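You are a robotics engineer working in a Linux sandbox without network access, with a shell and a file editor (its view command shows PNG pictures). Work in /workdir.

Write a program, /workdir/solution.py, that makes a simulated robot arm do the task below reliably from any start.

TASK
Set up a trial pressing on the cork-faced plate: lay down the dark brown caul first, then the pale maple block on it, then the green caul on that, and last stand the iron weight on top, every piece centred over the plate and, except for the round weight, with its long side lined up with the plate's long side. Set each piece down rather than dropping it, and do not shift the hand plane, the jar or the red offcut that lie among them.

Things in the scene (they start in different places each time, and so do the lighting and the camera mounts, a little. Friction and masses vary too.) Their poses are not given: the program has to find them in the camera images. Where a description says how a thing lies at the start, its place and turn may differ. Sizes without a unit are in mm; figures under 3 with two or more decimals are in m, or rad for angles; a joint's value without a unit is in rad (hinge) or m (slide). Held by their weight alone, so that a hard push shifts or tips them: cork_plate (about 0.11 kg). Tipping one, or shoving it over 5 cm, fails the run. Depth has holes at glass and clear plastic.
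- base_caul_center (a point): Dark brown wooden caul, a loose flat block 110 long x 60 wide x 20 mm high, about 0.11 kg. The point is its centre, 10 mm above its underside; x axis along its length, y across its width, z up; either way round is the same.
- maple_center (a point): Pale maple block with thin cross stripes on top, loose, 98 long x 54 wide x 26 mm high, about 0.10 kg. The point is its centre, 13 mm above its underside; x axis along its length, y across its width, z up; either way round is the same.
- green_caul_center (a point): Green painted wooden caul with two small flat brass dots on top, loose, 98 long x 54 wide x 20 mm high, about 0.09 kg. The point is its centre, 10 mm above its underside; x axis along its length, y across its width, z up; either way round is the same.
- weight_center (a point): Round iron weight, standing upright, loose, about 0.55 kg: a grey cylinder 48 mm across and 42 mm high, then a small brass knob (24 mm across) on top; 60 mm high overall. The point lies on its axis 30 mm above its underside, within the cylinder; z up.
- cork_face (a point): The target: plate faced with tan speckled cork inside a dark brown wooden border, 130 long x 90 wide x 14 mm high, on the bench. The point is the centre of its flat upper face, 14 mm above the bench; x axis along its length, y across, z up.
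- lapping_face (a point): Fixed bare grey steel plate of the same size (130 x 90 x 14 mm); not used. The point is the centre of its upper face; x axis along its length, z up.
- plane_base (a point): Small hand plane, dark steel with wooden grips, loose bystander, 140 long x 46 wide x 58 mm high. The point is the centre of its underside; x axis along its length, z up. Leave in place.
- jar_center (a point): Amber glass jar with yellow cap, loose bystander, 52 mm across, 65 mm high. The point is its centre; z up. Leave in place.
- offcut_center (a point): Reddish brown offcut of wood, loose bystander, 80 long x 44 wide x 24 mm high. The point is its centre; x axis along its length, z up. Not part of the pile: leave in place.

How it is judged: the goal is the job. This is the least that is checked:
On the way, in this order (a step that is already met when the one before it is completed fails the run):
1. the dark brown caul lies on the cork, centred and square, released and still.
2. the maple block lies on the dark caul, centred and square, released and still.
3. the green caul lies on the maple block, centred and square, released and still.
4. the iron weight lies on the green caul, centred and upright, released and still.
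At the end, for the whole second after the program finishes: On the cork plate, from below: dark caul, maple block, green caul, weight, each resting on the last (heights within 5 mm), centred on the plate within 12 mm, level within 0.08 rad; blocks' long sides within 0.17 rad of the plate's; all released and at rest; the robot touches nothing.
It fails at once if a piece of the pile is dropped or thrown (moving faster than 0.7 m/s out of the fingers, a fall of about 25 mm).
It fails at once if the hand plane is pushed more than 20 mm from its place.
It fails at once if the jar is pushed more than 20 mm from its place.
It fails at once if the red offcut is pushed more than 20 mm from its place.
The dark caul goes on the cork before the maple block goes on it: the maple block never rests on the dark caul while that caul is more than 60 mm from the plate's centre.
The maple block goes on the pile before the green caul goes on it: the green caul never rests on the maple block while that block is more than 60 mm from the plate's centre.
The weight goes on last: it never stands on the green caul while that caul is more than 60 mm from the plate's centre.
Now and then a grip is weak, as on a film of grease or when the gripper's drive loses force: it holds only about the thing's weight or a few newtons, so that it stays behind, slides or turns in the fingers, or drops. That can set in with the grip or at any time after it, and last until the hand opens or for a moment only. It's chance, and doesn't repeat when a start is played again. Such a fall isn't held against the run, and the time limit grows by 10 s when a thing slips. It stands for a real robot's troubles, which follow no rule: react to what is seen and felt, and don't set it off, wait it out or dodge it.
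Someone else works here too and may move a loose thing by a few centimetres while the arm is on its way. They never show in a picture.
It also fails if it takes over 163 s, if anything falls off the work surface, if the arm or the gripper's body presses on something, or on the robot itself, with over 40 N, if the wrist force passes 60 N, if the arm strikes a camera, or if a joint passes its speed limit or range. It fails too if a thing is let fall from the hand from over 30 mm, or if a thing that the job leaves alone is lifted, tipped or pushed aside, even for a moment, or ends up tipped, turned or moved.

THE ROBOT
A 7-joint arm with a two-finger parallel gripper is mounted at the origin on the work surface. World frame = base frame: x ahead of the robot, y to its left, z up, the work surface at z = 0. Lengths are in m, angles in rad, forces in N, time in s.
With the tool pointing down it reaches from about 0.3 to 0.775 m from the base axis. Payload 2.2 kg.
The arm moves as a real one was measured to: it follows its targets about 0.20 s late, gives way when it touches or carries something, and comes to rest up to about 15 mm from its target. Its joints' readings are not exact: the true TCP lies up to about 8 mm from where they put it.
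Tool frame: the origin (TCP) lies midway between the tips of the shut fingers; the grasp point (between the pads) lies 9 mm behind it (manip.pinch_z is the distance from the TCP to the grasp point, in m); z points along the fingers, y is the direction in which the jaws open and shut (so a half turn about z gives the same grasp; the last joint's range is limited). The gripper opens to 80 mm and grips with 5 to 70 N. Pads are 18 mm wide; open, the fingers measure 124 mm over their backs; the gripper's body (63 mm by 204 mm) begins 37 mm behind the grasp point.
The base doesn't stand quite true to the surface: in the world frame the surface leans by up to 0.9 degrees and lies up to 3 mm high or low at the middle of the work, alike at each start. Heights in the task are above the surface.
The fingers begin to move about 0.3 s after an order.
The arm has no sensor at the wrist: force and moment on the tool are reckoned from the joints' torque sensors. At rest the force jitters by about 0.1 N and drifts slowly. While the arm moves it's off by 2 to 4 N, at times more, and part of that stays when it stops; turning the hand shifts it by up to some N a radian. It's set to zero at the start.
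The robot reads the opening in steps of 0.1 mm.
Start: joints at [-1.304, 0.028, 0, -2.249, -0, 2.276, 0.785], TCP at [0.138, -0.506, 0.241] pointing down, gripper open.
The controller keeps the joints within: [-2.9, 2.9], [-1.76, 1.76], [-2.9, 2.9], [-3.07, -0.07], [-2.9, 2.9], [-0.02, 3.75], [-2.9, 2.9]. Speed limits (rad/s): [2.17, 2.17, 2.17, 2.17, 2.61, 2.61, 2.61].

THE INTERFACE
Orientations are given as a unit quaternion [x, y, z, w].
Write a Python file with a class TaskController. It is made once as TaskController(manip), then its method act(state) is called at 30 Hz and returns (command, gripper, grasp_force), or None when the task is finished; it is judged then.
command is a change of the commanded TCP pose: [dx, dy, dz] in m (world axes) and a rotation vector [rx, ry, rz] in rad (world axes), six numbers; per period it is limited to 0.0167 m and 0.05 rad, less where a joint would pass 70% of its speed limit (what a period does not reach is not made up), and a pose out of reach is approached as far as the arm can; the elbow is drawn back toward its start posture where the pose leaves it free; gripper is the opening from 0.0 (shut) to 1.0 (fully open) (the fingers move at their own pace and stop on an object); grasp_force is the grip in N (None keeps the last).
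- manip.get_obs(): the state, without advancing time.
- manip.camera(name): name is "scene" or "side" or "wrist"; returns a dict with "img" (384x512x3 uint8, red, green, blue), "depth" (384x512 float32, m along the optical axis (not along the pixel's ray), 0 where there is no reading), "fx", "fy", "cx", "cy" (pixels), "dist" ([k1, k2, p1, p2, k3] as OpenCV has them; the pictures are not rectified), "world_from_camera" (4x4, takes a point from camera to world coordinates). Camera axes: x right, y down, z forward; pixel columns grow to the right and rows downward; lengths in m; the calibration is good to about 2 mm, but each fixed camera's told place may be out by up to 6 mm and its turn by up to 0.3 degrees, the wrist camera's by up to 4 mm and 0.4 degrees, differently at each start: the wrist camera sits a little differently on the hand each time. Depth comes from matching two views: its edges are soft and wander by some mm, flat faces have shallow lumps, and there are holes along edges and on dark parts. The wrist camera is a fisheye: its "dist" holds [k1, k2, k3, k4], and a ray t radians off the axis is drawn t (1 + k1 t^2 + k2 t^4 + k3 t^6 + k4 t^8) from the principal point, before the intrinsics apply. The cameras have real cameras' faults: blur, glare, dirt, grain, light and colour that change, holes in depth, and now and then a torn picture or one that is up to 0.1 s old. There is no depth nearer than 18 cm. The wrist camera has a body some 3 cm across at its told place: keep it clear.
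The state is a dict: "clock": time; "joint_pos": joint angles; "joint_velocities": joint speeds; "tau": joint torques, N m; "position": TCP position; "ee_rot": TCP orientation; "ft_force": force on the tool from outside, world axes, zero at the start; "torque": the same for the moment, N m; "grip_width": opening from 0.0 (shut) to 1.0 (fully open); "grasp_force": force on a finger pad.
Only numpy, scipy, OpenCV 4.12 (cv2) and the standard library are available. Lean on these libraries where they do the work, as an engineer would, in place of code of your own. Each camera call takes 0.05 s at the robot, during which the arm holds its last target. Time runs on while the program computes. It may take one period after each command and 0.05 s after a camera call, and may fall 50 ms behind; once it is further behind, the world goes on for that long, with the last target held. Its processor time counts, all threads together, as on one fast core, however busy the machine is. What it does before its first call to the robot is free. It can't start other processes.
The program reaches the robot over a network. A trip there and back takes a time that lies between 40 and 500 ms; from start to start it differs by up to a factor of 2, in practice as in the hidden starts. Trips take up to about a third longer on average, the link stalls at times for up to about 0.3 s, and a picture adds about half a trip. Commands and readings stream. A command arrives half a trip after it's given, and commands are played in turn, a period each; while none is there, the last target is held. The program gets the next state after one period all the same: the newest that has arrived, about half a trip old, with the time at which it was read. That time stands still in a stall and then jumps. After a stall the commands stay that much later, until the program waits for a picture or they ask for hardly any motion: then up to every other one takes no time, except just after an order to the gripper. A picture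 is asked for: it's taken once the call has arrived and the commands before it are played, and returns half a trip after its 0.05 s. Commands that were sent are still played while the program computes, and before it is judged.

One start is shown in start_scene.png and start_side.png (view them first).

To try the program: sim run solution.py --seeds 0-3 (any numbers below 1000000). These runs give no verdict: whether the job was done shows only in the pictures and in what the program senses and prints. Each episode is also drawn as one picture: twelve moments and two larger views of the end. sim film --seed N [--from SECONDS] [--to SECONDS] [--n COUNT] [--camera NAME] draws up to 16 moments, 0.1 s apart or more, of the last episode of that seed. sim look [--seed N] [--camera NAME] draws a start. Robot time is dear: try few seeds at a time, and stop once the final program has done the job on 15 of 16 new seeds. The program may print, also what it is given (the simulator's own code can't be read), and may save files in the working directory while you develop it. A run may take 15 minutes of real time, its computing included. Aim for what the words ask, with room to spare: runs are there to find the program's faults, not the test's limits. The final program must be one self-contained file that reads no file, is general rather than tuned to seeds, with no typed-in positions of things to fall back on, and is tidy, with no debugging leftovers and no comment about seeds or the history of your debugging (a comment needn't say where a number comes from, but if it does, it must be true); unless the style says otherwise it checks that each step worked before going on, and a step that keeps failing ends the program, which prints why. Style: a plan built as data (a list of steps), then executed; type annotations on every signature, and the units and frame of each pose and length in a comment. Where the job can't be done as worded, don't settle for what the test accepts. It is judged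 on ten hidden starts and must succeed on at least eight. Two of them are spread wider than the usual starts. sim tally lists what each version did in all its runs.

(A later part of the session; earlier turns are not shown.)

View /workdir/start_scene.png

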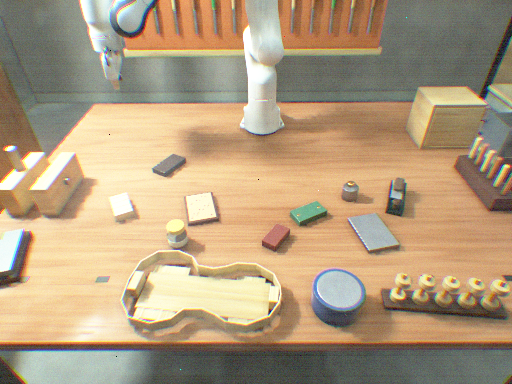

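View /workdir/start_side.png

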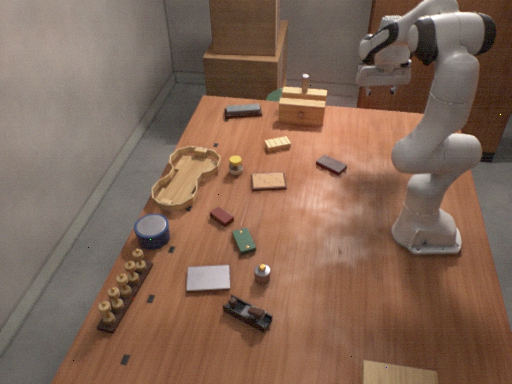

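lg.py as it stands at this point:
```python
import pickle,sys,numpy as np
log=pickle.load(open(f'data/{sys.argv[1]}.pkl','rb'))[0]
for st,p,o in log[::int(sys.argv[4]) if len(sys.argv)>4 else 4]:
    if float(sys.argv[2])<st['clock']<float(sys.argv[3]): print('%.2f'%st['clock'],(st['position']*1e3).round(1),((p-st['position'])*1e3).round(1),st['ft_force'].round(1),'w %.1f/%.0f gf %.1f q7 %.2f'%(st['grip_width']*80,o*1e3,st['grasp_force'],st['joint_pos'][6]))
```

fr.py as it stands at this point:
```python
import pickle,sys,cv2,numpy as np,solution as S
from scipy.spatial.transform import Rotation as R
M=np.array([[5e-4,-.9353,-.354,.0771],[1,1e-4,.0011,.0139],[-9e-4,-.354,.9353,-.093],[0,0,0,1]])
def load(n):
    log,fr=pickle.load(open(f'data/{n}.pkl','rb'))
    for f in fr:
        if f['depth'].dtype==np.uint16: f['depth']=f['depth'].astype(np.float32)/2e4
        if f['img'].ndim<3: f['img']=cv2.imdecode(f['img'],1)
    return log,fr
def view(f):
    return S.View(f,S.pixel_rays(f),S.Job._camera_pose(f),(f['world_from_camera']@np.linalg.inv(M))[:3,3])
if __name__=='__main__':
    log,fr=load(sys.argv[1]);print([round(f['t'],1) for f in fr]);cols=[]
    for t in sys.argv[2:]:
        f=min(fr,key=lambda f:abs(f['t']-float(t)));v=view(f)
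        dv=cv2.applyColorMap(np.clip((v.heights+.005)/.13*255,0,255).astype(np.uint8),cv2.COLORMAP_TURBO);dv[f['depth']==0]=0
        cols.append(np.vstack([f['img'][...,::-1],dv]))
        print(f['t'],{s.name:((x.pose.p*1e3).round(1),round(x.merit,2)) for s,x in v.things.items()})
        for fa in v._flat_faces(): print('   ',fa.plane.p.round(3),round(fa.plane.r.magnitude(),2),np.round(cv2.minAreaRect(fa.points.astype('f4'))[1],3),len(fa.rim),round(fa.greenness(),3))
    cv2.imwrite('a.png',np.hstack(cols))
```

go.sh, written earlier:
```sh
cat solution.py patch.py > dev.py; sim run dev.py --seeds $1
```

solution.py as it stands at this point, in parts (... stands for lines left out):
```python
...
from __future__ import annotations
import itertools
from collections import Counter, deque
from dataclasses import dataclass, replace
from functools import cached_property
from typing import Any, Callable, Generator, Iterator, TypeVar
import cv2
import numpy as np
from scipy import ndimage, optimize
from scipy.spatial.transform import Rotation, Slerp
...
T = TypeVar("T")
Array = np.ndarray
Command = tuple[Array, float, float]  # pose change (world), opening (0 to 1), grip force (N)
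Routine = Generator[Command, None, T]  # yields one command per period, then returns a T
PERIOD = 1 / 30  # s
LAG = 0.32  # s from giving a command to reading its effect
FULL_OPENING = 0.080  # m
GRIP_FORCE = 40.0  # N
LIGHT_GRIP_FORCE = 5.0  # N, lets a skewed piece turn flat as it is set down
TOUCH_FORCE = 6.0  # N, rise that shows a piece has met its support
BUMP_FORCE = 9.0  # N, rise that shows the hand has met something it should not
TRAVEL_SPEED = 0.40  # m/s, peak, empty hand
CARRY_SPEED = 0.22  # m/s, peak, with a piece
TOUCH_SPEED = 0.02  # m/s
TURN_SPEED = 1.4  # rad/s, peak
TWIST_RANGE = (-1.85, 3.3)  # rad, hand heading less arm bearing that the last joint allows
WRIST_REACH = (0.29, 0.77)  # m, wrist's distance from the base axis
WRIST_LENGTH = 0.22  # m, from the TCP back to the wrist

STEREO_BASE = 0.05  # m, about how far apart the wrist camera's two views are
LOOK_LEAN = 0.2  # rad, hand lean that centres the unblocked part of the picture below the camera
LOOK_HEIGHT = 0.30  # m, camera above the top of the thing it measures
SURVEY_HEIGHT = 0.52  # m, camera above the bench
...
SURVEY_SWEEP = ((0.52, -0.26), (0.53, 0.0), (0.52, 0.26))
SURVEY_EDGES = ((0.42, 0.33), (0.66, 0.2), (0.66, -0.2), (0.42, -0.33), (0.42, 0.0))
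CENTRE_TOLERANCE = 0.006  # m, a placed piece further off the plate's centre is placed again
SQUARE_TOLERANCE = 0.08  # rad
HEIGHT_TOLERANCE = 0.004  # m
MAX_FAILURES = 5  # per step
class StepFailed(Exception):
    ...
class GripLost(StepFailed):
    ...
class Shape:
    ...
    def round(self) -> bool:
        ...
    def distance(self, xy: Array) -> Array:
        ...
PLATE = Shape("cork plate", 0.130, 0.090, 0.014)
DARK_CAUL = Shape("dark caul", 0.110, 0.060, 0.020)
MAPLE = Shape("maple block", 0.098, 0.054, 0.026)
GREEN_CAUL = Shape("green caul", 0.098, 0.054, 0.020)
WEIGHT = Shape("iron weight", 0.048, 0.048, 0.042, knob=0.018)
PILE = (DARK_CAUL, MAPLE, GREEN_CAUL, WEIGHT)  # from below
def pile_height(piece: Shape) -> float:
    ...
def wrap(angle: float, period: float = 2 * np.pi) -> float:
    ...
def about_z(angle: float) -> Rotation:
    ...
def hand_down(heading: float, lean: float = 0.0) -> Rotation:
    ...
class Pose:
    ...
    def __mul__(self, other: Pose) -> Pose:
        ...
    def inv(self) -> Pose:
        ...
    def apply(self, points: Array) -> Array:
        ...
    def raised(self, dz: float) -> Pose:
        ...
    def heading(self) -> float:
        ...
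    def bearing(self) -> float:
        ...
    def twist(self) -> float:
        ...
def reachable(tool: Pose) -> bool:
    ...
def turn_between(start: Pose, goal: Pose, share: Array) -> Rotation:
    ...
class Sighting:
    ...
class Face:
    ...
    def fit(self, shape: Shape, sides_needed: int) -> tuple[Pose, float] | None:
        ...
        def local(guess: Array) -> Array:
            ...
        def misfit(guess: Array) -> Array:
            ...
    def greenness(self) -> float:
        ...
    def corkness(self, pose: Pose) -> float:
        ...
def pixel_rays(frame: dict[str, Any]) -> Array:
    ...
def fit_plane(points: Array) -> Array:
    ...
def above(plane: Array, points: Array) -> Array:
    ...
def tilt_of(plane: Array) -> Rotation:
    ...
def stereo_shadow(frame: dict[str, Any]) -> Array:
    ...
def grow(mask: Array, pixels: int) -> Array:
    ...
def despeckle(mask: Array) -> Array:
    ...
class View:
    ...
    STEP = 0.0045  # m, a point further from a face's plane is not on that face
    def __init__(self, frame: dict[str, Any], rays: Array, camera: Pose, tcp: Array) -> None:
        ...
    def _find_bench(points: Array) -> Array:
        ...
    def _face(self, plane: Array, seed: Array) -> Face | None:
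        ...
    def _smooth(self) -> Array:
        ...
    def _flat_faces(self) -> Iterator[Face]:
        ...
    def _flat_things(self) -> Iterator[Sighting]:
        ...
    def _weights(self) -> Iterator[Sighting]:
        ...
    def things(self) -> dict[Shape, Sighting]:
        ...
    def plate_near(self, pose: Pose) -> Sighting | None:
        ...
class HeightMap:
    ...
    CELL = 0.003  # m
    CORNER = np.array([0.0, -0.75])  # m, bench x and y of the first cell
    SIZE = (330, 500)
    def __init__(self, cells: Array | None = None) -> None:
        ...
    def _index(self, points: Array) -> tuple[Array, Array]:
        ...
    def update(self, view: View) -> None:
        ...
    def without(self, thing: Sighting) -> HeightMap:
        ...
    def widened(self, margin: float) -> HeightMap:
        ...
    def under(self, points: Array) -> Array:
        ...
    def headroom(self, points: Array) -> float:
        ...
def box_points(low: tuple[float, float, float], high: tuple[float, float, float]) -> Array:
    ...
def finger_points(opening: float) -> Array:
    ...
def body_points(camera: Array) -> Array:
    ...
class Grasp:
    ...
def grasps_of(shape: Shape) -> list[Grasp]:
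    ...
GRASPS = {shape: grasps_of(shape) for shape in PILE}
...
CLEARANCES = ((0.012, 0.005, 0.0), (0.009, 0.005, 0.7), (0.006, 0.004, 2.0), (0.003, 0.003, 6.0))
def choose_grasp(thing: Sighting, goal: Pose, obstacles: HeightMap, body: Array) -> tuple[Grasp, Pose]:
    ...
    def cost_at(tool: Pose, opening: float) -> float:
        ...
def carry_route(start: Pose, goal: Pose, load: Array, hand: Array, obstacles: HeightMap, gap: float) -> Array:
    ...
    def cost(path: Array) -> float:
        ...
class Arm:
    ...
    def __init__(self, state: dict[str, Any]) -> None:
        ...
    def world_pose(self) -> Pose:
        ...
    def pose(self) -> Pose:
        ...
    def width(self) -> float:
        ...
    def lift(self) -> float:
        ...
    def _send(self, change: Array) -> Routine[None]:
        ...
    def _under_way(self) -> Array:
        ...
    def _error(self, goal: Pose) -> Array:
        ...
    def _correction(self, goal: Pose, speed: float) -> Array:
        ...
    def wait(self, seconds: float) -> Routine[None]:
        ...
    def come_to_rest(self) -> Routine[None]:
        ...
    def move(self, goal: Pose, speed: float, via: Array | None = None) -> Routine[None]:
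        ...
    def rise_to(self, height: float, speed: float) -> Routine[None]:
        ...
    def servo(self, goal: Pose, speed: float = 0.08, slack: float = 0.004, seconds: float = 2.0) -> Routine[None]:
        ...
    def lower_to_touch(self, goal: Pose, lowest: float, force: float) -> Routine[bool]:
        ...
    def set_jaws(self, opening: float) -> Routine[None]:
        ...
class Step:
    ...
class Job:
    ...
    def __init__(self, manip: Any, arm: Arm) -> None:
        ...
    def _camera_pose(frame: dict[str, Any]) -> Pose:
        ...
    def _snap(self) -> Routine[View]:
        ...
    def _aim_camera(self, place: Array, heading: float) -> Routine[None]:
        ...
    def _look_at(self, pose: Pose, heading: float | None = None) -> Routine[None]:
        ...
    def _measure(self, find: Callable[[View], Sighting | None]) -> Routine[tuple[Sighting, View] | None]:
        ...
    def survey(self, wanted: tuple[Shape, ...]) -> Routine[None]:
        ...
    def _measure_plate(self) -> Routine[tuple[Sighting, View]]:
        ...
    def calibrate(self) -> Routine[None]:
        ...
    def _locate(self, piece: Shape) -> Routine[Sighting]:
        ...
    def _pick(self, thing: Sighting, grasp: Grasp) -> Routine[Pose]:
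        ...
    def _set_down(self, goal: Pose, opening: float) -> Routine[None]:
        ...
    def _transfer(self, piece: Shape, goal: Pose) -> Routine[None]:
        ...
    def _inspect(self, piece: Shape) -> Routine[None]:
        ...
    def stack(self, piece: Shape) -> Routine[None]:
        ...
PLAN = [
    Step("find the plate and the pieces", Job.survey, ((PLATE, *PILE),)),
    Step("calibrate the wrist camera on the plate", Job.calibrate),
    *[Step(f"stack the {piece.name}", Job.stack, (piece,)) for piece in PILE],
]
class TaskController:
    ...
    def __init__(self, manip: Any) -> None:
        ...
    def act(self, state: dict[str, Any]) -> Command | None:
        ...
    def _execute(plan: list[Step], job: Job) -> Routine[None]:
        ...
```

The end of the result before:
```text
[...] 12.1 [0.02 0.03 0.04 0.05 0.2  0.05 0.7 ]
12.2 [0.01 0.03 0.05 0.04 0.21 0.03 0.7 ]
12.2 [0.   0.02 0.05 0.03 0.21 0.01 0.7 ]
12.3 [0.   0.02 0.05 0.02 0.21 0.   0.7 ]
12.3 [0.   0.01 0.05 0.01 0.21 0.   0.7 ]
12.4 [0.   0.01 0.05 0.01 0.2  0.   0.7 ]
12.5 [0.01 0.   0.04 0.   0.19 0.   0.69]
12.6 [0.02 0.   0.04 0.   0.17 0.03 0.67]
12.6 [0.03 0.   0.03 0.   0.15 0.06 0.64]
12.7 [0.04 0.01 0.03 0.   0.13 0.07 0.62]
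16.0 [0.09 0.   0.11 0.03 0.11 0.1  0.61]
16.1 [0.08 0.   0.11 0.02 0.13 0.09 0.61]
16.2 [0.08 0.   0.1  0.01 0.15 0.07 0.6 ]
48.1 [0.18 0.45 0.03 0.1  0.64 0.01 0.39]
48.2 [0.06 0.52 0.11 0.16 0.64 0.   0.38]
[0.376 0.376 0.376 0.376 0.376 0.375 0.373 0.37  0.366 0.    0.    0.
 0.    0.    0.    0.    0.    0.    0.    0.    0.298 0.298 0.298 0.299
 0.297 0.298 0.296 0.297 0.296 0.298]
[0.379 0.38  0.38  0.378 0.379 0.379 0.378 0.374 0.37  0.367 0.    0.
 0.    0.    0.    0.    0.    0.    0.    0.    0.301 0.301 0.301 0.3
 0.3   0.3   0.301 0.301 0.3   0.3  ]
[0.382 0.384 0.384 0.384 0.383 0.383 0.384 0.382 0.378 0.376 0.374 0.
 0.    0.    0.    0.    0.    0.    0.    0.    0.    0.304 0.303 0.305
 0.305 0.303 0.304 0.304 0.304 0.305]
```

```bash
cd /workdir; sed -i 's/^TURN_SPEED = 1.4/TURN_SPEED = 1.25/' solution.py; sh go.sh 1-4
```

```text
seed 1: ran (101.99 s, 0.07 s of it while the program computed)
  peaks (forces smoothed over 0.04 s; joint_speed as a share of its limit): {'wrist_N': 7.32, 'joint_speed': 0.62}
  printed:
      [22.6] mount err [3.1 3.9 0.6] plate [406. 171.  14.]
      [27.0] grasp dark caul at [580.8  70.   20.1] cost 1.5 tip [-31.   0. -13.] open 0.080 twist -0.70->-0.62 merit 0.87
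      [34.3] held w 59.4 off [-32.1   1.1 -15. ] F [ 0.5  4.3 -0.1]
      [38.0-39.3] touch True err [1.6 0.4 0.4] F 4.7/4.8
    dark caul is -1.5, +0.5 mm off centre, +0.2 mm in height, +0.009 rad off square
      [46.7] grasp maple block at [ 439.6 -403.5   26.1] cost 0.0 tip [  0.   0. -13.] open 0.074 twist -0.23->-0.66 merit 0.87
      [53.9] held w 53.4 off [ -2.    0.5 -14.8] F [1.  3.1 1.1]
      [59.1-60.5] touch True err [1.5 0.7 0.2] F 0.4/3.4
    maple block is -2.4, -0.5 mm off centre, +0.2 mm in height, -0.007 rad off square
      [66.9] grasp green caul at [663.7 203.4  20.1] cost 0.0 tip [  0.   0. -13.] open 0.074 twist 0.34->-0.65 merit 0.88
      [72.7] held w 53.4 off [ -2.6  -1.1 -13.4] F [ 0.7  9.5 -0.4]
      [75.7-77.4] touch True err [ 2.1  1.2 -0.6] F 4.6/5.8
    green caul is -3.5, -0.2 mm off centre, +0.3 mm in height, -0.011 rad off square
      [84.2] grasp iron weight at [ 479.5 -301.5   43.8] cost 0.0 tip [  0.   0. -20.] open 0.068 twist -0.10->0.13 merit 0.82
      [90.0] held w 46.5 off [ -2.5   0.3 -23.4] F [1.4 4.7 3. ]
      [95.1-96.8] touch True err [3.4 1.5 1.4] F 5.1/2.2
    iron weight is -3.8, -2.1 mm off centre, +1.9 mm in height, +0.000 rad off square
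    100.5 s: the pressing is set up.
      log data/rfb9d.pkl
seed 2: ran (100.17 s, 0.08 s of it while the program computed)
  peaks (forces smoothed over 0.04 s; joint_speed as a share of its limit): {'wrist_N': 8.26, 'joint_speed': 0.62}; upsets: ['base_caul was moved 19 mm at 21.4 s']
  printed:
      [15.5] mount err [3.8 0.3 0.7] plate [653. -70.  14.]
      [20.8] grasp dark caul at [ 611.7 -335.    20.1] cost 0.0 tip [  0.   0. -13.] open 0.080 twist -1.09->-0.25 merit 0.88
    25.7 s: could not stack the dark caul: the hand met something on its way down
      [28.7] grasp dark caul at [ 632.7 -345.    20.1] cost 0.0 tip [  0.   0. -13.] open 0.080 twist -1.11->-0.25 merit 0.87
      [36.0] held w 59.4 off [ -0.6   1.  -16.5] F [ 0.  -2.8 -0.5]
      [39.5-41.3] touch True err [ 3.5 -0.4  1.5] F 4.5/3.6
    dark caul is -2.1, +0.9 mm off centre, +0.2 mm in height, -0.006 rad off square
      [47.7] grasp maple block at [465.9   4.8  26.2] cost 0.9 tip [-18.   0. -13.] open 0.074 twist 0.68->-0.27 merit 0.87
      [54.8] held w 53.4 off [ 16.2  -1.4 -14.4] F [-0.8  2.9 -0.1]
      [57.0-58.6] touch True err [ 2.7 -0.2  0. ] F 4.9/3.4
    maple block is -5.5, +0.6 mm off centre, +0.2 mm in height, -0.001 rad off square
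      [65.0] grasp green caul at [506.  312.6  20.2] cost 0.0 tip [  0.   0. -13.] open 0.074 twist 0.14->-0.26 merit 0.88
      [70.8] held w 53.4 off [ -2.3  -0.  -13.9] F [-3.4  0.8  0.6]
      [74.9-76.5] touch True err [ 2.8 -0.2 -0.3] F 6.0/4.9
    green caul is -4.8, +0.7 mm off centre, +0.3 mm in height, +0.003 rad off square
      [82.6] grasp iron weight at [455.7 101.7  43.8] cost 0.0 tip [  0.   0. -20.] open 0.068 twist 0.44->-0.26 merit 0.84
      [88.5] held w 46.7 off [ -1.9  -0.8 -23.3] F [-2.5  1.9  0.7]
      [93.4-95.0] touch True err [-2.3  0.2  2.3] F -1.0/-0.2
    iron weight is -0.3, +1.1 mm off centre, +2.1 mm in height, +0.000 rad off square
    98.7 s: the pressing is set up.
      log data/r792f.pkl
seed 3: ran (85.81 s)
  peaks (forces smoothed over 0.04 s; joint_speed as a share of its limit): {'wrist_N': 6.47, 'joint_speed': 0.65}; upsets: ['base_caul was moved 25 mm at 22.9 s']
  printed:
      [21.0] mount err [1.1 1.1 0.2] plate [ 409. -191.   14.]
      [25.6] grasp dark caul at [560.1  72.1  20.1] cost 2.1 tip [ 41.  -0. -13.] open 0.080 twist -1.18->0.23 merit 0.87
      [29.3] held w 59.3 off [ 40.8   1.  -12.6] F [-1.5 -1.  -0.8]
      [33.1-35.1] touch True err [ 1.6 -0.8  1.4] F 1.8/4.7
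    dark caul is -0.7, +2.4 mm off centre, +0.1 mm in height, +0.014 rad off square
      [40.6] grasp maple block at [ 541.8 -391.8   26.1] cost 0.0 tip [  0.   0. -13.] open 0.074 twist -0.36->0.21 merit 0.87
      [46.3] held w 53.4 off [ -2.3   1.  -13.4] F [-2.2  1.2 -3.4]
      [49.2-50.7] touch True err [ 0.6 -0.6 -0.4] F 1.6/2.3
    maple block is -1.9, +2.6 mm off centre, +0.0 mm in height, -0.000 rad off square
      [56.8] grasp green caul at [475.8 212.2  20.1] cost 0.0 tip [  0.   0. -13.] open 0.074 twist -0.79->0.21 merit 0.85
      [60.5] held w 53.2 off [ -0.3   1.  -12.7] F [-3.  -1.6  0.7]
      [64.7-66.3] touch True err [ 0.8 -0.4 -0.2] F 1.5/2.6
    green caul is -2.5, +2.6 mm off centre, +0.1 mm in height, -0.000 rad off square
      [72.0] grasp iron weight at [ 613.8 -188.4   43.7] cost 0.0 tip [  0.   0. -20.] open 0.068 twist 0.75->-0.06 merit 0.83
      [76.4] held w 46.5 off [ -0.6  -1.2 -19.3] F [-4.2 -1.   0.1]
      [79.2-80.7] touch True err [-1.   0.6  1.2] F -1.2/-1.1
    iron weight is -2.0, +2.3 mm off centre, +1.8 mm in height, +0.000 rad off square
    84.4 s: the pressing is set up.
      log data/rd81a.pkl
seed 4: ran (85.08 s, 0.05 s of it while the program computed)
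  peaks (forces smoothed over 0.04 s; joint_speed as a share of its limit): {'wrist_N': 11.25, 'joint_speed': 0.68}
  printed:
      [15.2] mount err [0.3 1.2 0.1] plate [ 396. -172.   14.]
      [17.6] grasp dark caul at [544.4  52.   20.1] cost 0.0 tip [  0.   0. -13.] open 0.080 twist 1.07->0.56 merit 0.88
      [23.1] held w 59.4 off [ -0.2  -1.3 -13.1] F [8.1 4.7 1.7]
      [26.9-28.4] touch True err [ 2.8 -0.8 -0.1] F 7.1/5.3
    dark caul is +2.3, -2.7 mm off centre, +0.1 mm in height, -0.002 rad off square
      [35.4] grasp maple block at [675.9  33.6  26. ] cost 0.0 tip [  0.   0. -13.] open 0.074 twist -1.25->0.56 merit 0.85
      [42.6] held w 53.5 off [ -0.4   1.4 -15.3] F [ 2.9 -0.5  0.2]
      [46.2-47.7] touch True err [ 0.8 -0.5  0.4] F 4.0/3.7
    maple block is +0.7, -2.9 mm off centre, +0.0 mm in height, +0.002 rad off square
      [53.0] grasp green caul at [481.3 -58.3  20.1] cost 1.3 tip [-26.   0. -13.] open 0.074 twist 0.05->0.53 merit 0.90
      [58.6] held w 53.4 off [-27.6   0.6 -13.5] F [ 5.3 -0.7  1. ]
      [61.0-62.3] touch True err [-3.2  1.   4.2] F 4.6/5.1
    green caul is -1.1, -0.9 mm off centre, +0.0 mm in height, +0.008 rad off square
      [67.9] grasp iron weight at [ 591.8 -103.3   43.6] cost 0.0 tip [  0.   0. -20.] open 0.068 twist -0.15->0.03 merit 0.82
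      [72.3] held w 46.5 off [ -1.1  -0.  -19.6] F [ 3.5 -2.   1.5]
      [77.0-78.4] touch True err [-1.6  0.9  6.2] F -1.2/1.0
      [78.9-80.1] touch True err [ 0.8 -0.2  5.9] F 8.5/7.0
    iron weight is +2.0, -2.0 mm off centre, +1.7 mm in height, +0.000 rad off square
    83.7 s: the pressing is set up.
      log data/r4902.pkl
seed 1 drawn, picture: /workdir/pics/film_24_1.png
seed 2 drawn, picture: /workdir/pics/film_24_2.png
seed 3 drawn, picture: /workdir/pics/film_24_3.png
seed 4 drawn, picture: /workdir/pics/film_24_4.png
4 run
```

```bash
cd /workdir; python3 lg.py rfb9d 47.5 54 4; echo; python3 lg.py r792f 21 27 4;echo;  python3 lg.py r792f 54.5 59 4; python3 fr.py rfb9d 100 84
```

View /workdir/pics/film_24_2.png

```text
47.61 [ 425.1 -384.9  140.3] [ 14.5 -18.6 -38.9] [2.6 1.1 0.8] w 74.0/74 gf 0.0 q7 0.98
47.74 [ 429.6 -395.4  120.3] [ 10.   -8.1 -40.7] [3.  2.6 0.8] w 74.0/74 gf 0.0 q7 0.96
47.88 [ 433.  -400.2  108.3] [  6.6  -3.3 -50.5] [2.9 2.8 1.6] w 74.0/74 gf 0.0 q7 0.96
48.02 [ 433.6 -398.9   96.8] [  6.   -4.6 -51.6] [3.4 3.3 3.1] w 74.0/74 gf 0.0 q7 0.96
48.15 [ 433.4 -397.3   79.2] [  9.7  -9.6 -40.9] [3.6 2.1 2.3] w 74.0/74 gf 0.0 q7 0.96
48.28 [ 432.7 -396.5   58.8] [ 12.6 -12.7 -23.7] [3.  2.7 0.9] w 74.0/74 gf 0.0 q7 0.96
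48.42 [ 433.3 -397.3   44.5] [ 13.1 -12.8  -5.8] [2.7 3.  1.3] w 74.0/74 gf 0.0 q7 0.95
48.55 [ 436.5 -400.5   37.7] [ 10.7 -10.6   3.6] [2.7 2.4 0.4] w 74.0/74 gf 0.0 q7 0.95
48.68 [ 439.4 -403.7   36.3] [ 7.3 -6.9  6.7] [ 1.6  2.8 -0.1] w 74.0/74 gf 0.0 q7 0.95
48.81 [ 442.  -406.2   38.4] [ 3.6 -3.   6.8] [2.  2.6 0.4] w 74.0/74 gf 0.0 q7 0.95
48.95 [ 443.9 -407.6   39.9] [ 0.2 -0.2  6.2] [2.  2.3 1. ] w 74.0/74 gf 0.0 q7 0.95
49.08 [ 444.3 -407.5   39.9] [-1.6  0.8  7.6] [1.9 2.  1. ] w 74.0/74 gf 0.0 q7 0.95
49.21 [ 444.5 -407.1   39.8] [-3.4  1.5  9.5] [2.1 2.  1.2] w 74.0/74 gf 0.0 q7 0.95
49.34 [ 444.8 -406.9   39.9] [-5.3  2.3 10.7] [2.1 1.9 0.7] w 74.0/74 gf 0.0 q7 0.95
49.48 [ 445.2 -407.1   40.9] [-7.6  3.7 10.7] [2.3 1.6 0.4] w 74.0/74 gf 0.0 q7 0.95
49.61 [ 445.3 -407.2   42.3] [-9.5  4.9  9.7] [2.6 1.5 0.8] w 74.0/74 gf 0.0 q7 0.95
49.74 [ 444.1 -406.5   43.6] [-9.4  5.1  8.5] [2.9 0.4 1. ] w 74.0/74 gf 0.0 q7 0.95
49.88 [ 442.2 -405.4   44.5] [-8.   4.4  7.5] [3.2 0.  1.3] w 74.0/74 gf 0.0 q7 0.95
50.01 [ 440.4 -404.2   45. ] [-6.1  3.2  5.1] [2.9 0.5 1.4] w 74.0/74 gf 0.0 q7 0.95
50.14 [ 439.  -403.3   45.3] [-4.4  2.1 -1.8] [2.5 0.3 1.9] w 74.0/74 gf 0.0 q7 0.95
50.27 [ 438.4 -402.7   45.4] [-3.2  1.2 -8.5] [2.6 0.5 2. ] w 74.0/74 gf 0.0 q7 0.95
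50.41 [ 437.4 -401.8   44.4] [ -1.6  -0.4 -14.2] [2.5 0.5 2.8] w 74.0/74 gf 0.0 q7 0.95
50.54 [ 436.3 -400.6   42.5] [  0.9  -2.9 -18.9] [2.4 0.6 3.9] w 74.0/74 gf 0.0 q7 0.95
50.67 [ 435.6 -400.    38.3] [  2.8  -4.5 -21.4] [2.3 0.4 3.7] w 74.0/74 gf 0.0 q7 0.95
50.81 [ 434.9 -399.5   31.8] [  5.1  -6.3 -20.4] [3.  0.7 3.5] w 74.0/74 gf 0.0 q7 0.95
50.94 [ 433.9 -398.8   24.6] [  8.1  -8.6 -14.8] [3.  1.6 2.9] w 74.0/74 gf 0.0 q7 0.95
51.08 [ 433.7 -398.8   17.6] [ 10.1 -10.1  -8.1] [3.2 2.8 2.5] w 74.0/74 gf 0.0 q7 0.95
51.22 [ 435.  -399.8   13.1] [ 9.8 -9.9 -3.1] [2.2 2.6 1.2] w 74.0/74 gf 0.0 q7 0.95
51.35 [ 437.4 -401.7   11.4] [ 7.9 -8.4 -0.3] [1.6 2.7 1.1] w 74.0/74 gf 0.0 q7 0.96
51.48 [ 439.7 -403.6   11.3] [ 5.2 -6.2  0.3] [1.4 3.4 0.4] w 74.0/74 gf 0.0 q7 0.96
51.61 [ 441.1 -404.8   11.8] [ 3.1 -4.4  0.1] [ 1.3  3.  -0.1] w 74.0/74 gf 0.0 q7 0.96
51.74 [ 441.7 -405.4   12.3] [ 1.8 -3.2 -0. ] [ 1.2  3.1 -0. ] w 74.0/74 gf 0.0 q7 0.97
51.88 [ 441.7 -405.4   12.4] [ 1.2 -2.5  0.3] [1.3 3.3 0.1] w 74.0/74 gf 0.0 q7 0.97
52.01 [ 441.6 -405.5   12.3] [ 0.6 -1.9  0.7] [ 1.2  3.2 -0.1] w 74.0/74 gf 0.0 q7 0.97
52.14 [ 441.6 -405.5   12.3] [ 0.  -1.3  1.1] [ 1.2  3.1 -0. ] w 74.0/74 gf 0.0 q7 0.97
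52.27 [ 441.6 -405.5   12.3] [-0.6 -0.7  1.5] [ 1.3  3.  -0.1] w 74.0/74 gf 0.0 q7 0.97
52.41 [ 441.6 -405.4   12.3] [-1.2 -0.1  2. ] [ 1.2  3.  -0.1] w 74.0/74 gf 0.0 q7 0.98
52.54 [ 441.6 -405.4   12.3] [-1.9  0.4  2.4] [1.3 3.  0.1] w 74.0/74 gf 0.0 q7 0.98
52.67 [ 441.6 -405.4   12.2] [-2.5  1.   2.8] [1.3 3.  0.1] w 74.0/74 gf 0.0 q7 0.98
52.81 [ 441.6 -405.4   12.2] [-3.1  1.6  3.3] [1.3 3.  0. ] w 74.0/74 gf 0.0 q7 0.98
52.94 [ 441.6 -405.4   12.2] [-3.7  2.1  3.7] [ 1.2  3.  -0. ] w 74.0/74 gf 0.0 q7 0.98
53.08 [ 441.6 -405.4   12.2] [-3.9  2.3  3.8] [1.3 3.1 0.1] w 74.0/0 gf 0.0 q7 0.98
53.22 [ 441.5 -405.3   12.1] [-3.8  2.2  3.9] [1.3 3.2 0.1] w 74.0/0 gf 0.0 q7 0.98
53.35 [ 441.3 -405.1   11.9] [-3.5  2.   4.1] [1.4 3.1 0.5] w 74.0/0 gf 0.0 q7 0.98
53.48 [ 441.2 -405.    11.8] [-3.4  1.9  4.2] [1.2 3.  0.4] w 73.8/0 gf 0.0 q7 0.98
53.62 [ 441.2 -405.    11.8] [-3.4  1.9  4.2] [1.2 3.  0.4] w 63.2/0 gf 0.0 q7 0.98
53.75 [ 441.2 -404.9   11.8] [-3.4  1.8  4.3] [1.1 3.  0.7] w 53.4/0 gf 40.0 q7 0.98
53.88 [ 441.2 -404.9   11.7] [-3.4  1.8  6.5] [1.  3.1 1.2] w 53.4/0 gf 40.0 q7 0.98

21.01 [ 624.5 -272.1  211.1] [ -0.7 -15.1 -18.4] [-0.6  0.  -1.4] w 80.0/80 gf 0.0 q7 2.04
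21.14 [ 624.3 -272.2  210.6] [ -4.1 -29.  -42.2] [-0.3  0.4 -0.9] w 80.0/80 gf 0.0 q7 2.04
21.27 [ 621.6 -275.8  204.7] [ -5.  -40.2 -62.1] [-0.2  1.1  0.3] w 80.0/80 gf 0.0 q7 2.04
21.41 [ 615.  -285.3  188.3] [ -1.5 -43.  -67.1] [ 0.5  0.1 -0.7] w 80.0/80 gf 0.0 q7 2.02
21.54 [ 608.5 -299.9  163.9] [  3.3 -34.8 -54. ] [-0.4 -0.3  0.6] w 80.0/80 gf 0.0 q7 1.96
21.68 [ 602.8 -316.1  137.7] [  9.  -18.9 -33.5] [ 0.1 -1.3  1.1] w 80.0/80 gf 0.0 q7 1.90
21.81 [ 599.1 -329.   116.7] [ 12.6  -6.  -30.8] [ 0.1 -2.1 -0.4] w 80.0/80 gf 0.0 q7 1.86
21.95 [ 599.2 -335.3  105.3] [ 12.5   0.3 -42.4] [ 0.5 -3.9 -0.1] w 80.0/80 gf 0.0 q7 1.84
22.07 [ 601.6 -334.3   98.1] [ 10.1  -0.7 -53.5] [ 1.2 -3.8  0.4] w 80.0/80 gf 0.0 q7 1.84
22.21 [ 603.3 -331.2   82.8] [ 10.6  -4.8 -45.5] [ 0.2 -0.6  1.9] w 80.0/80 gf 0.0 q7 1.84
22.34 [ 603.  -329.4   60.9] [ 15.3  -9.4 -28.2] [ 0.4 -1.4  0.4] w 80.0/80 gf 0.0 q7 1.84
22.48 [ 602.6 -329.5   42.4] [ 17.5 -10.6  -8.3] [-1.3 -3.3 -0.9] w 80.0/80 gf 0.0 q7 1.84
22.61 [ 605.8 -331.4   33.9] [15.6 -9.2  3.9] [-1.2 -3.7 -1.7] w 80.0/80 gf 0.0 q7 1.84
22.74 [ 610.2 -334.2   32.4] [11.3 -6.5  6.6] [-1.2 -3.1 -0.4] w 80.0/80 gf 0.0 q7 1.84
22.88 [ 613.7 -336.4   35.1] [ 6.3 -3.3  5. ] [-0.9 -2.1 -0.7] w 80.0/80 gf 0.0 q7 1.84
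23.01 [ 616.4 -337.6   37.7] [ 2.  -1.2  2.7] [-1.  -1.7  0. ] w 80.0/80 gf 0.0 q7 1.84
23.14 [ 616.9 -337.5   38. ] [-0.1 -0.8  2.5] [-1.4 -2.   0.3] w 80.0/80 gf 0.0 q7 1.84
23.27 [ 617.1 -337.1   38. ] [-2.  -0.5  3.3] [-1.3 -2.   0.6] w 80.0/80 gf 0.0 q7 1.84
23.41 [ 617.2 -336.9   37.9] [-3.8 -0.1  3.8] [-1.5 -1.8  0.5] w 80.0/80 gf 0.0 q7 1.84
23.54 [ 617.2 -336.9   37.8] [-5.4  0.4  4.2] [-1.5 -2.1  0.8] w 80.0/80 gf 0.0 q7 1.84
23.68 [ 617.  -336.9   37.7] [-6.8  1.   5. ] [-1.4 -2.   0.8] w 80.0/80 gf 0.0 q7 1.84
23.81 [ 616.1 -336.8   36.9] [-7.2  1.5  6.6] [-1.6 -2.5  1.4] w 80.0/80 gf 0.0 q7 1.84
23.95 [ 614.9 -336.5   36. ] [-6.8  1.6  8.8] [-0.6 -1.9  2. ] w 80.0/80 gf 0.0 q7 1.84
24.08 [ 613.7 -336.1   35.9] [-6.1  1.5 10. ] [-0.4 -1.7  2.1] w 80.0/80 gf 0.0 q7 1.84
24.21 [ 612.9 -335.8   36.8] [-5.4  1.3  7.9] [ 0.2 -1.7  1.7] w 80.0/80 gf 0.0 q7 1.84
24.34 [ 612.2 -335.4   38.3] [-4.9  1.  -0.3] [ 0.1 -2.1  1.5] w 80.0/80 gf 0.0 q7 1.84
24.48 [ 611.7 -335.    39.6] [-4.3  0.6 -8.2] [ 0.3 -2.1  1.3] w 80.0/80 gf 0.0 q7 1.84
24.61 [ 610.9 -334.5   38.5] [ -3.1  -0.1 -13.8] [ 0.8 -2.4  1.8] w 80.0/80 gf 0.0 q7 1.84
24.74 [ 608.9 -333.5   35.5] [  0.2  -1.8 -17.4] [ 0.1 -2.6  2.1] w 80.0/80 gf 0.0 q7 1.84
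24.88 [ 607.4 -332.6   31.4] [  3.4  -3.5 -20. ] [ 0.3 -3.   2.9] w 80.0/80 gf 0.0 q7 1.84
25.01 [ 606.6 -332.2   25.6] [  5.7  -4.8 -19. ] [ 0.3 -2.7  1.9] w 80.0/80 gf 0.0 q7 1.84
25.14 [ 607.3 -332.3   22.4] [  5.4  -4.9 -16.4] [-1.1 -1.4  6.5] w 80.0/80 gf 2.7 q7 1.84
25.27 [ 607.9 -332.7   22.2] [  4.8  -4.6 -16.2] [-2.  -0.8  7.8] w 80.0/80 gf 3.8 q7 1.84
25.41 [ 609.  -333.3   22. ] [  3.7  -4.  -16.1] [-2.4 -0.6  8. ] w 80.0/80 gf 4.0 q7 1.84
25.54 [ 609.6 -333.7   22. ] [  3.1  -3.6 -16. ] [-2.6 -0.8  8.5] w 80.0/80 gf 4.0 q7 1.84
25.68 [ 609.8 -333.8   22. ] [  2.9  -3.4 -16. ] [-2.6 -0.9  8.4] w 80.0/80 gf 4.0 q7 1.84
25.81 [ 609.9 -333.9   22. ] [  2.8  -3.3 -10.6] [-2.5 -0.7  8.4] w 80.0/80 gf 4.0 q7 1.84
25.94 [ 609.9 -333.9   22. ] [ 2.8 -3.3  9.6] [-2.4 -0.8  8.4] w 80.0/80 gf 4.0 q7 1.84
26.07 [ 610.  -334.    22.1] [ 2.7 -3.2 38. ] [-2.  -1.   6.3] w 80.0/80 gf 3.0 q7 1.84
26.21 [ 610.4 -334.4   22.5] [ 2.3 -2.9 66.9] [-0.6 -1.8  0.1] w 80.0/80 gf 0.0 q7 1.84
26.34 [ 612.8 -335.7   28.9] [-0.1 -1.5 83.4] [-1.2 -2.3 -2.8] w 80.0/80 gf 0.0 q7 1.84
26.48 [ 616.2 -337.4   50.8] [-3.5  0.2 70.8] [-0.1 -2.  -2.9] w 80.0/80 gf 0.0 q7 1.84
26.61 [ 619.2 -338.9   82.5] [-5.4  6.4 46.6] [-1.2 -3.8 -1.4] w 80.0/80 gf 0.0 q7 1.84
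26.74 [ 620.5 -339.6  109.8] [-3.9 18.8 37.9] [-0.9 -4.   0.3] w 80.0/80 gf 0.0 q7 1.84
26.88 [ 620.7 -339.5  122.6] [-0.6 33.7 48.7] [-1.4 -3.5  1.2] w 80.0/80 gf 0.0 q7 1.84

54.52 [454.2  -6.3  10.6] [-3.4  0.5  6.3] [-0.9  2.9 -0. ] w 62.5/0 gf 0.0 q7 0.10
54.66 [454.1  -6.3  10.6] [-3.3  0.5  6.3] [-0.8  2.8 -0.1] w 53.4/0 gf 39.9 q7 0.10
54.79 [454.1  -6.3  10.6] [-3.3  0.5  8.3] [-0.8  2.9 -0.1] w 53.4/0 gf 39.9 q7 0.10
54.92 [454.1  -6.3  10.6] [-3.3  0.5 19.9] [-0.9  2.8 -0.1] w 53.4/0 gf 39.9 q7 0.10
55.06 [454.1  -6.3  10.7] [-3.3  0.5 31.4] [-0.9  2.8 -1.2] w 53.4/0 gf 39.9 q7 0.10
55.19 [454.8  -6.3  13.1] [-2.8  0.2 31.4] [-0.5  2.6 -1.6] w 53.4/0 gf 39.9 q7 0.10
55.33 [456.3  -6.2  21.4] [ 4.7 -2.2 25.7] [-2.   3.5 -1.9] w 53.4/0 gf 39.9 q7 0.10
55.46 [457.7  -6.1  31.6] [18.1 -6.8 22.4] [-1.9  2.9 -1.6] w 53.4/0 gf 39.9 q7 0.10
55.59 [459.1  -6.1  37.9] [ 34.8 -12.4  29.5] [-1.3  2.3 -2. ] w 53.4/0 gf 39.9 q7 0.11
55.73 [463.9  -8.8  41.9] [ 52.8 -16.6  36.8] [-2.7  2.9 -2.4] w 53.4/0 gf 39.9 q7 0.16
55.86 [476.9 -15.4  49.9] [ 67.3 -18.5  29.1] [-1.5  2.   0.3] w 53.4/0 gf 39.9 q7 0.22
55.99 [496.3 -23.4  63.1] [ 75.2 -18.9  15.8] [-2.8  1.9 -2.7] w 53.4/0 gf 39.9 q7 0.31
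56.12 [518.6 -31.1  77.7] [ 77.9 -18.9   1.2] [-2.4  1.7  0.2] w 53.4/0 gf 39.9 q7 0.41
56.27 [544.3 -39.2  86.1] [ 73.2 -17.2  -7.1] [ 0.1  2.8 -2. ] w 53.4/0 gf 39.9 q7 0.54
56.39 [567.4 -46.6  86.9] [ 65.2 -14.4  -7.9] [-1.7  1.1 -2.5] w 53.4/0 gf 39.9 q7 0.65
56.52 [590.7 -54.   84.6] [49.  -9.2 -5.7] [-0.1  2.5 -1.8] w 53.4/0 gf 39.9 q7 0.76
56.66 [610.5 -59.9  81.8] [37.4 -3.  -4.9] [ 0.8  2.3 -1.4] w 53.4/0 gf 39.9 q7 0.85
56.79 [624.8 -63.3  79.4] [26.7  0.8 -1.9] [-0.4 -0.5 -2.2] w 53.4/0 gf 39.9 q7 0.91
56.92 [633.6 -63.8  77.3] [16.6  1.1  1.6] [-0.1 -0.4 -2.5] w 53.4/0 gf 39.9 q7 0.95
57.06 [640.9 -63.6  76.1] [9.3 1.1 0.3] [ 0.   0.2 -2.1] w 53.4/0 gf 39.9 q7 0.97
57.19 [644.5 -63.4  75.7] [ 3.9  1.  -4.7] [-0.3  0.6 -2.5] w 53.4/0 gf 39.9 q7 0.98
57.33 [645.2 -63.1  75.7] [  1.    0.4 -10. ] [-0.4 -0.1 -1.6] w 53.4/0 gf 39.9 q7 0.99
57.46 [644.3 -62.4  73.4] [  1.2  -0.6 -13. ] [ 0.3  0.7 -1.3] w 53.4/0 gf 39.9 q7 0.99
57.59 [642.4 -62.2  68.6] [  2.7  -1.2 -13.5] [ 0.1  1.1 -1.7] w 53.4/0 gf 39.9 q7 0.99
57.73 [640.1 -62.2  63. ] [  5.2  -1.4 -12. ] [ 0.3  1.5 -1.1] w 53.4/0 gf 39.9 q7 0.99
57.86 [638.9 -62.3  57.8] [ 7.2 -1.7 -9.4] [ 0.1  1.7 -0.2] w 53.4/0 gf 39.9 q7 0.99
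57.99 [638.7 -62.3  52.9] [ 7.6 -2.  -7.1] [-1.5  0.8 -0.4] w 53.4/0 gf 39.9 q7 0.99
58.12 [639.  -62.4  49. ] [ 7.5 -2.1 -5.9] [-1.9  2.4  0.4] w 53.4/0 gf 39.9 q7 0.99
58.26 [640.5 -62.8  48.4] [ 5.7 -1.9 -8. ] [-1.6  1.7  0.3] w 53.4/0 gf 39.9 q7 0.99
58.39 [641.4 -63.1  47.7] [  4.2  -1.5 -10. ] [-1.9  1.6  2.1] w 53.4/0 gf 39.9 q7 0.99
58.52 [642.3 -63.4  47.5] [ 3.2 -1.2 -9.1] [-2.2  1.6  3.8] w 53.4/0 gf 39.9 q7 0.99
58.66 [642.9 -63.6  47.5] [ 3.6 -1.  -3.8] [-2.4  2.1  5.3] w 53.4/74 gf 39.9 q7 0.99
58.79 [643.2 -63.6  47.4] [ 3.3 -1.  -3.7] [-2.6  1.8  6. ] w 53.4/74 gf 39.9 q7 0.99
58.92 [643.3 -63.7  47.5] [ 3.2 -1.  -3.8] [-2.6  2.   4.4] w 53.4/74 gf 39.9 q7 0.99
[0.0, 2.6, 4.6, 6.8, 8.7, 11.0, 13.6, 16.7, 17.0, 22.0, 22.3, 26.4, 26.7, 42.6, 43.0, 46.1, 46.4, 63.6, 63.9, 66.2, 66.6, 80.5, 80.9, 83.6, 83.9, 99.9, 100.2]
99.9083 {'iron weight': (array([408. , 174.4, 124. ]), 0.83)}
    [0.413 0.307 0.065] 0.0 [0.045 0.044] 120 0.003
    [0.404 0.501 0.014] 0.0 [0.132 0.092] 296 0.032
83.9 {'iron weight': (array([ 478.9, -296.6,   43.8]), 0.82)}
    [ 0.611 -0.224  0.024] 0.0 [0.079 0.044] 219 -0.225
```

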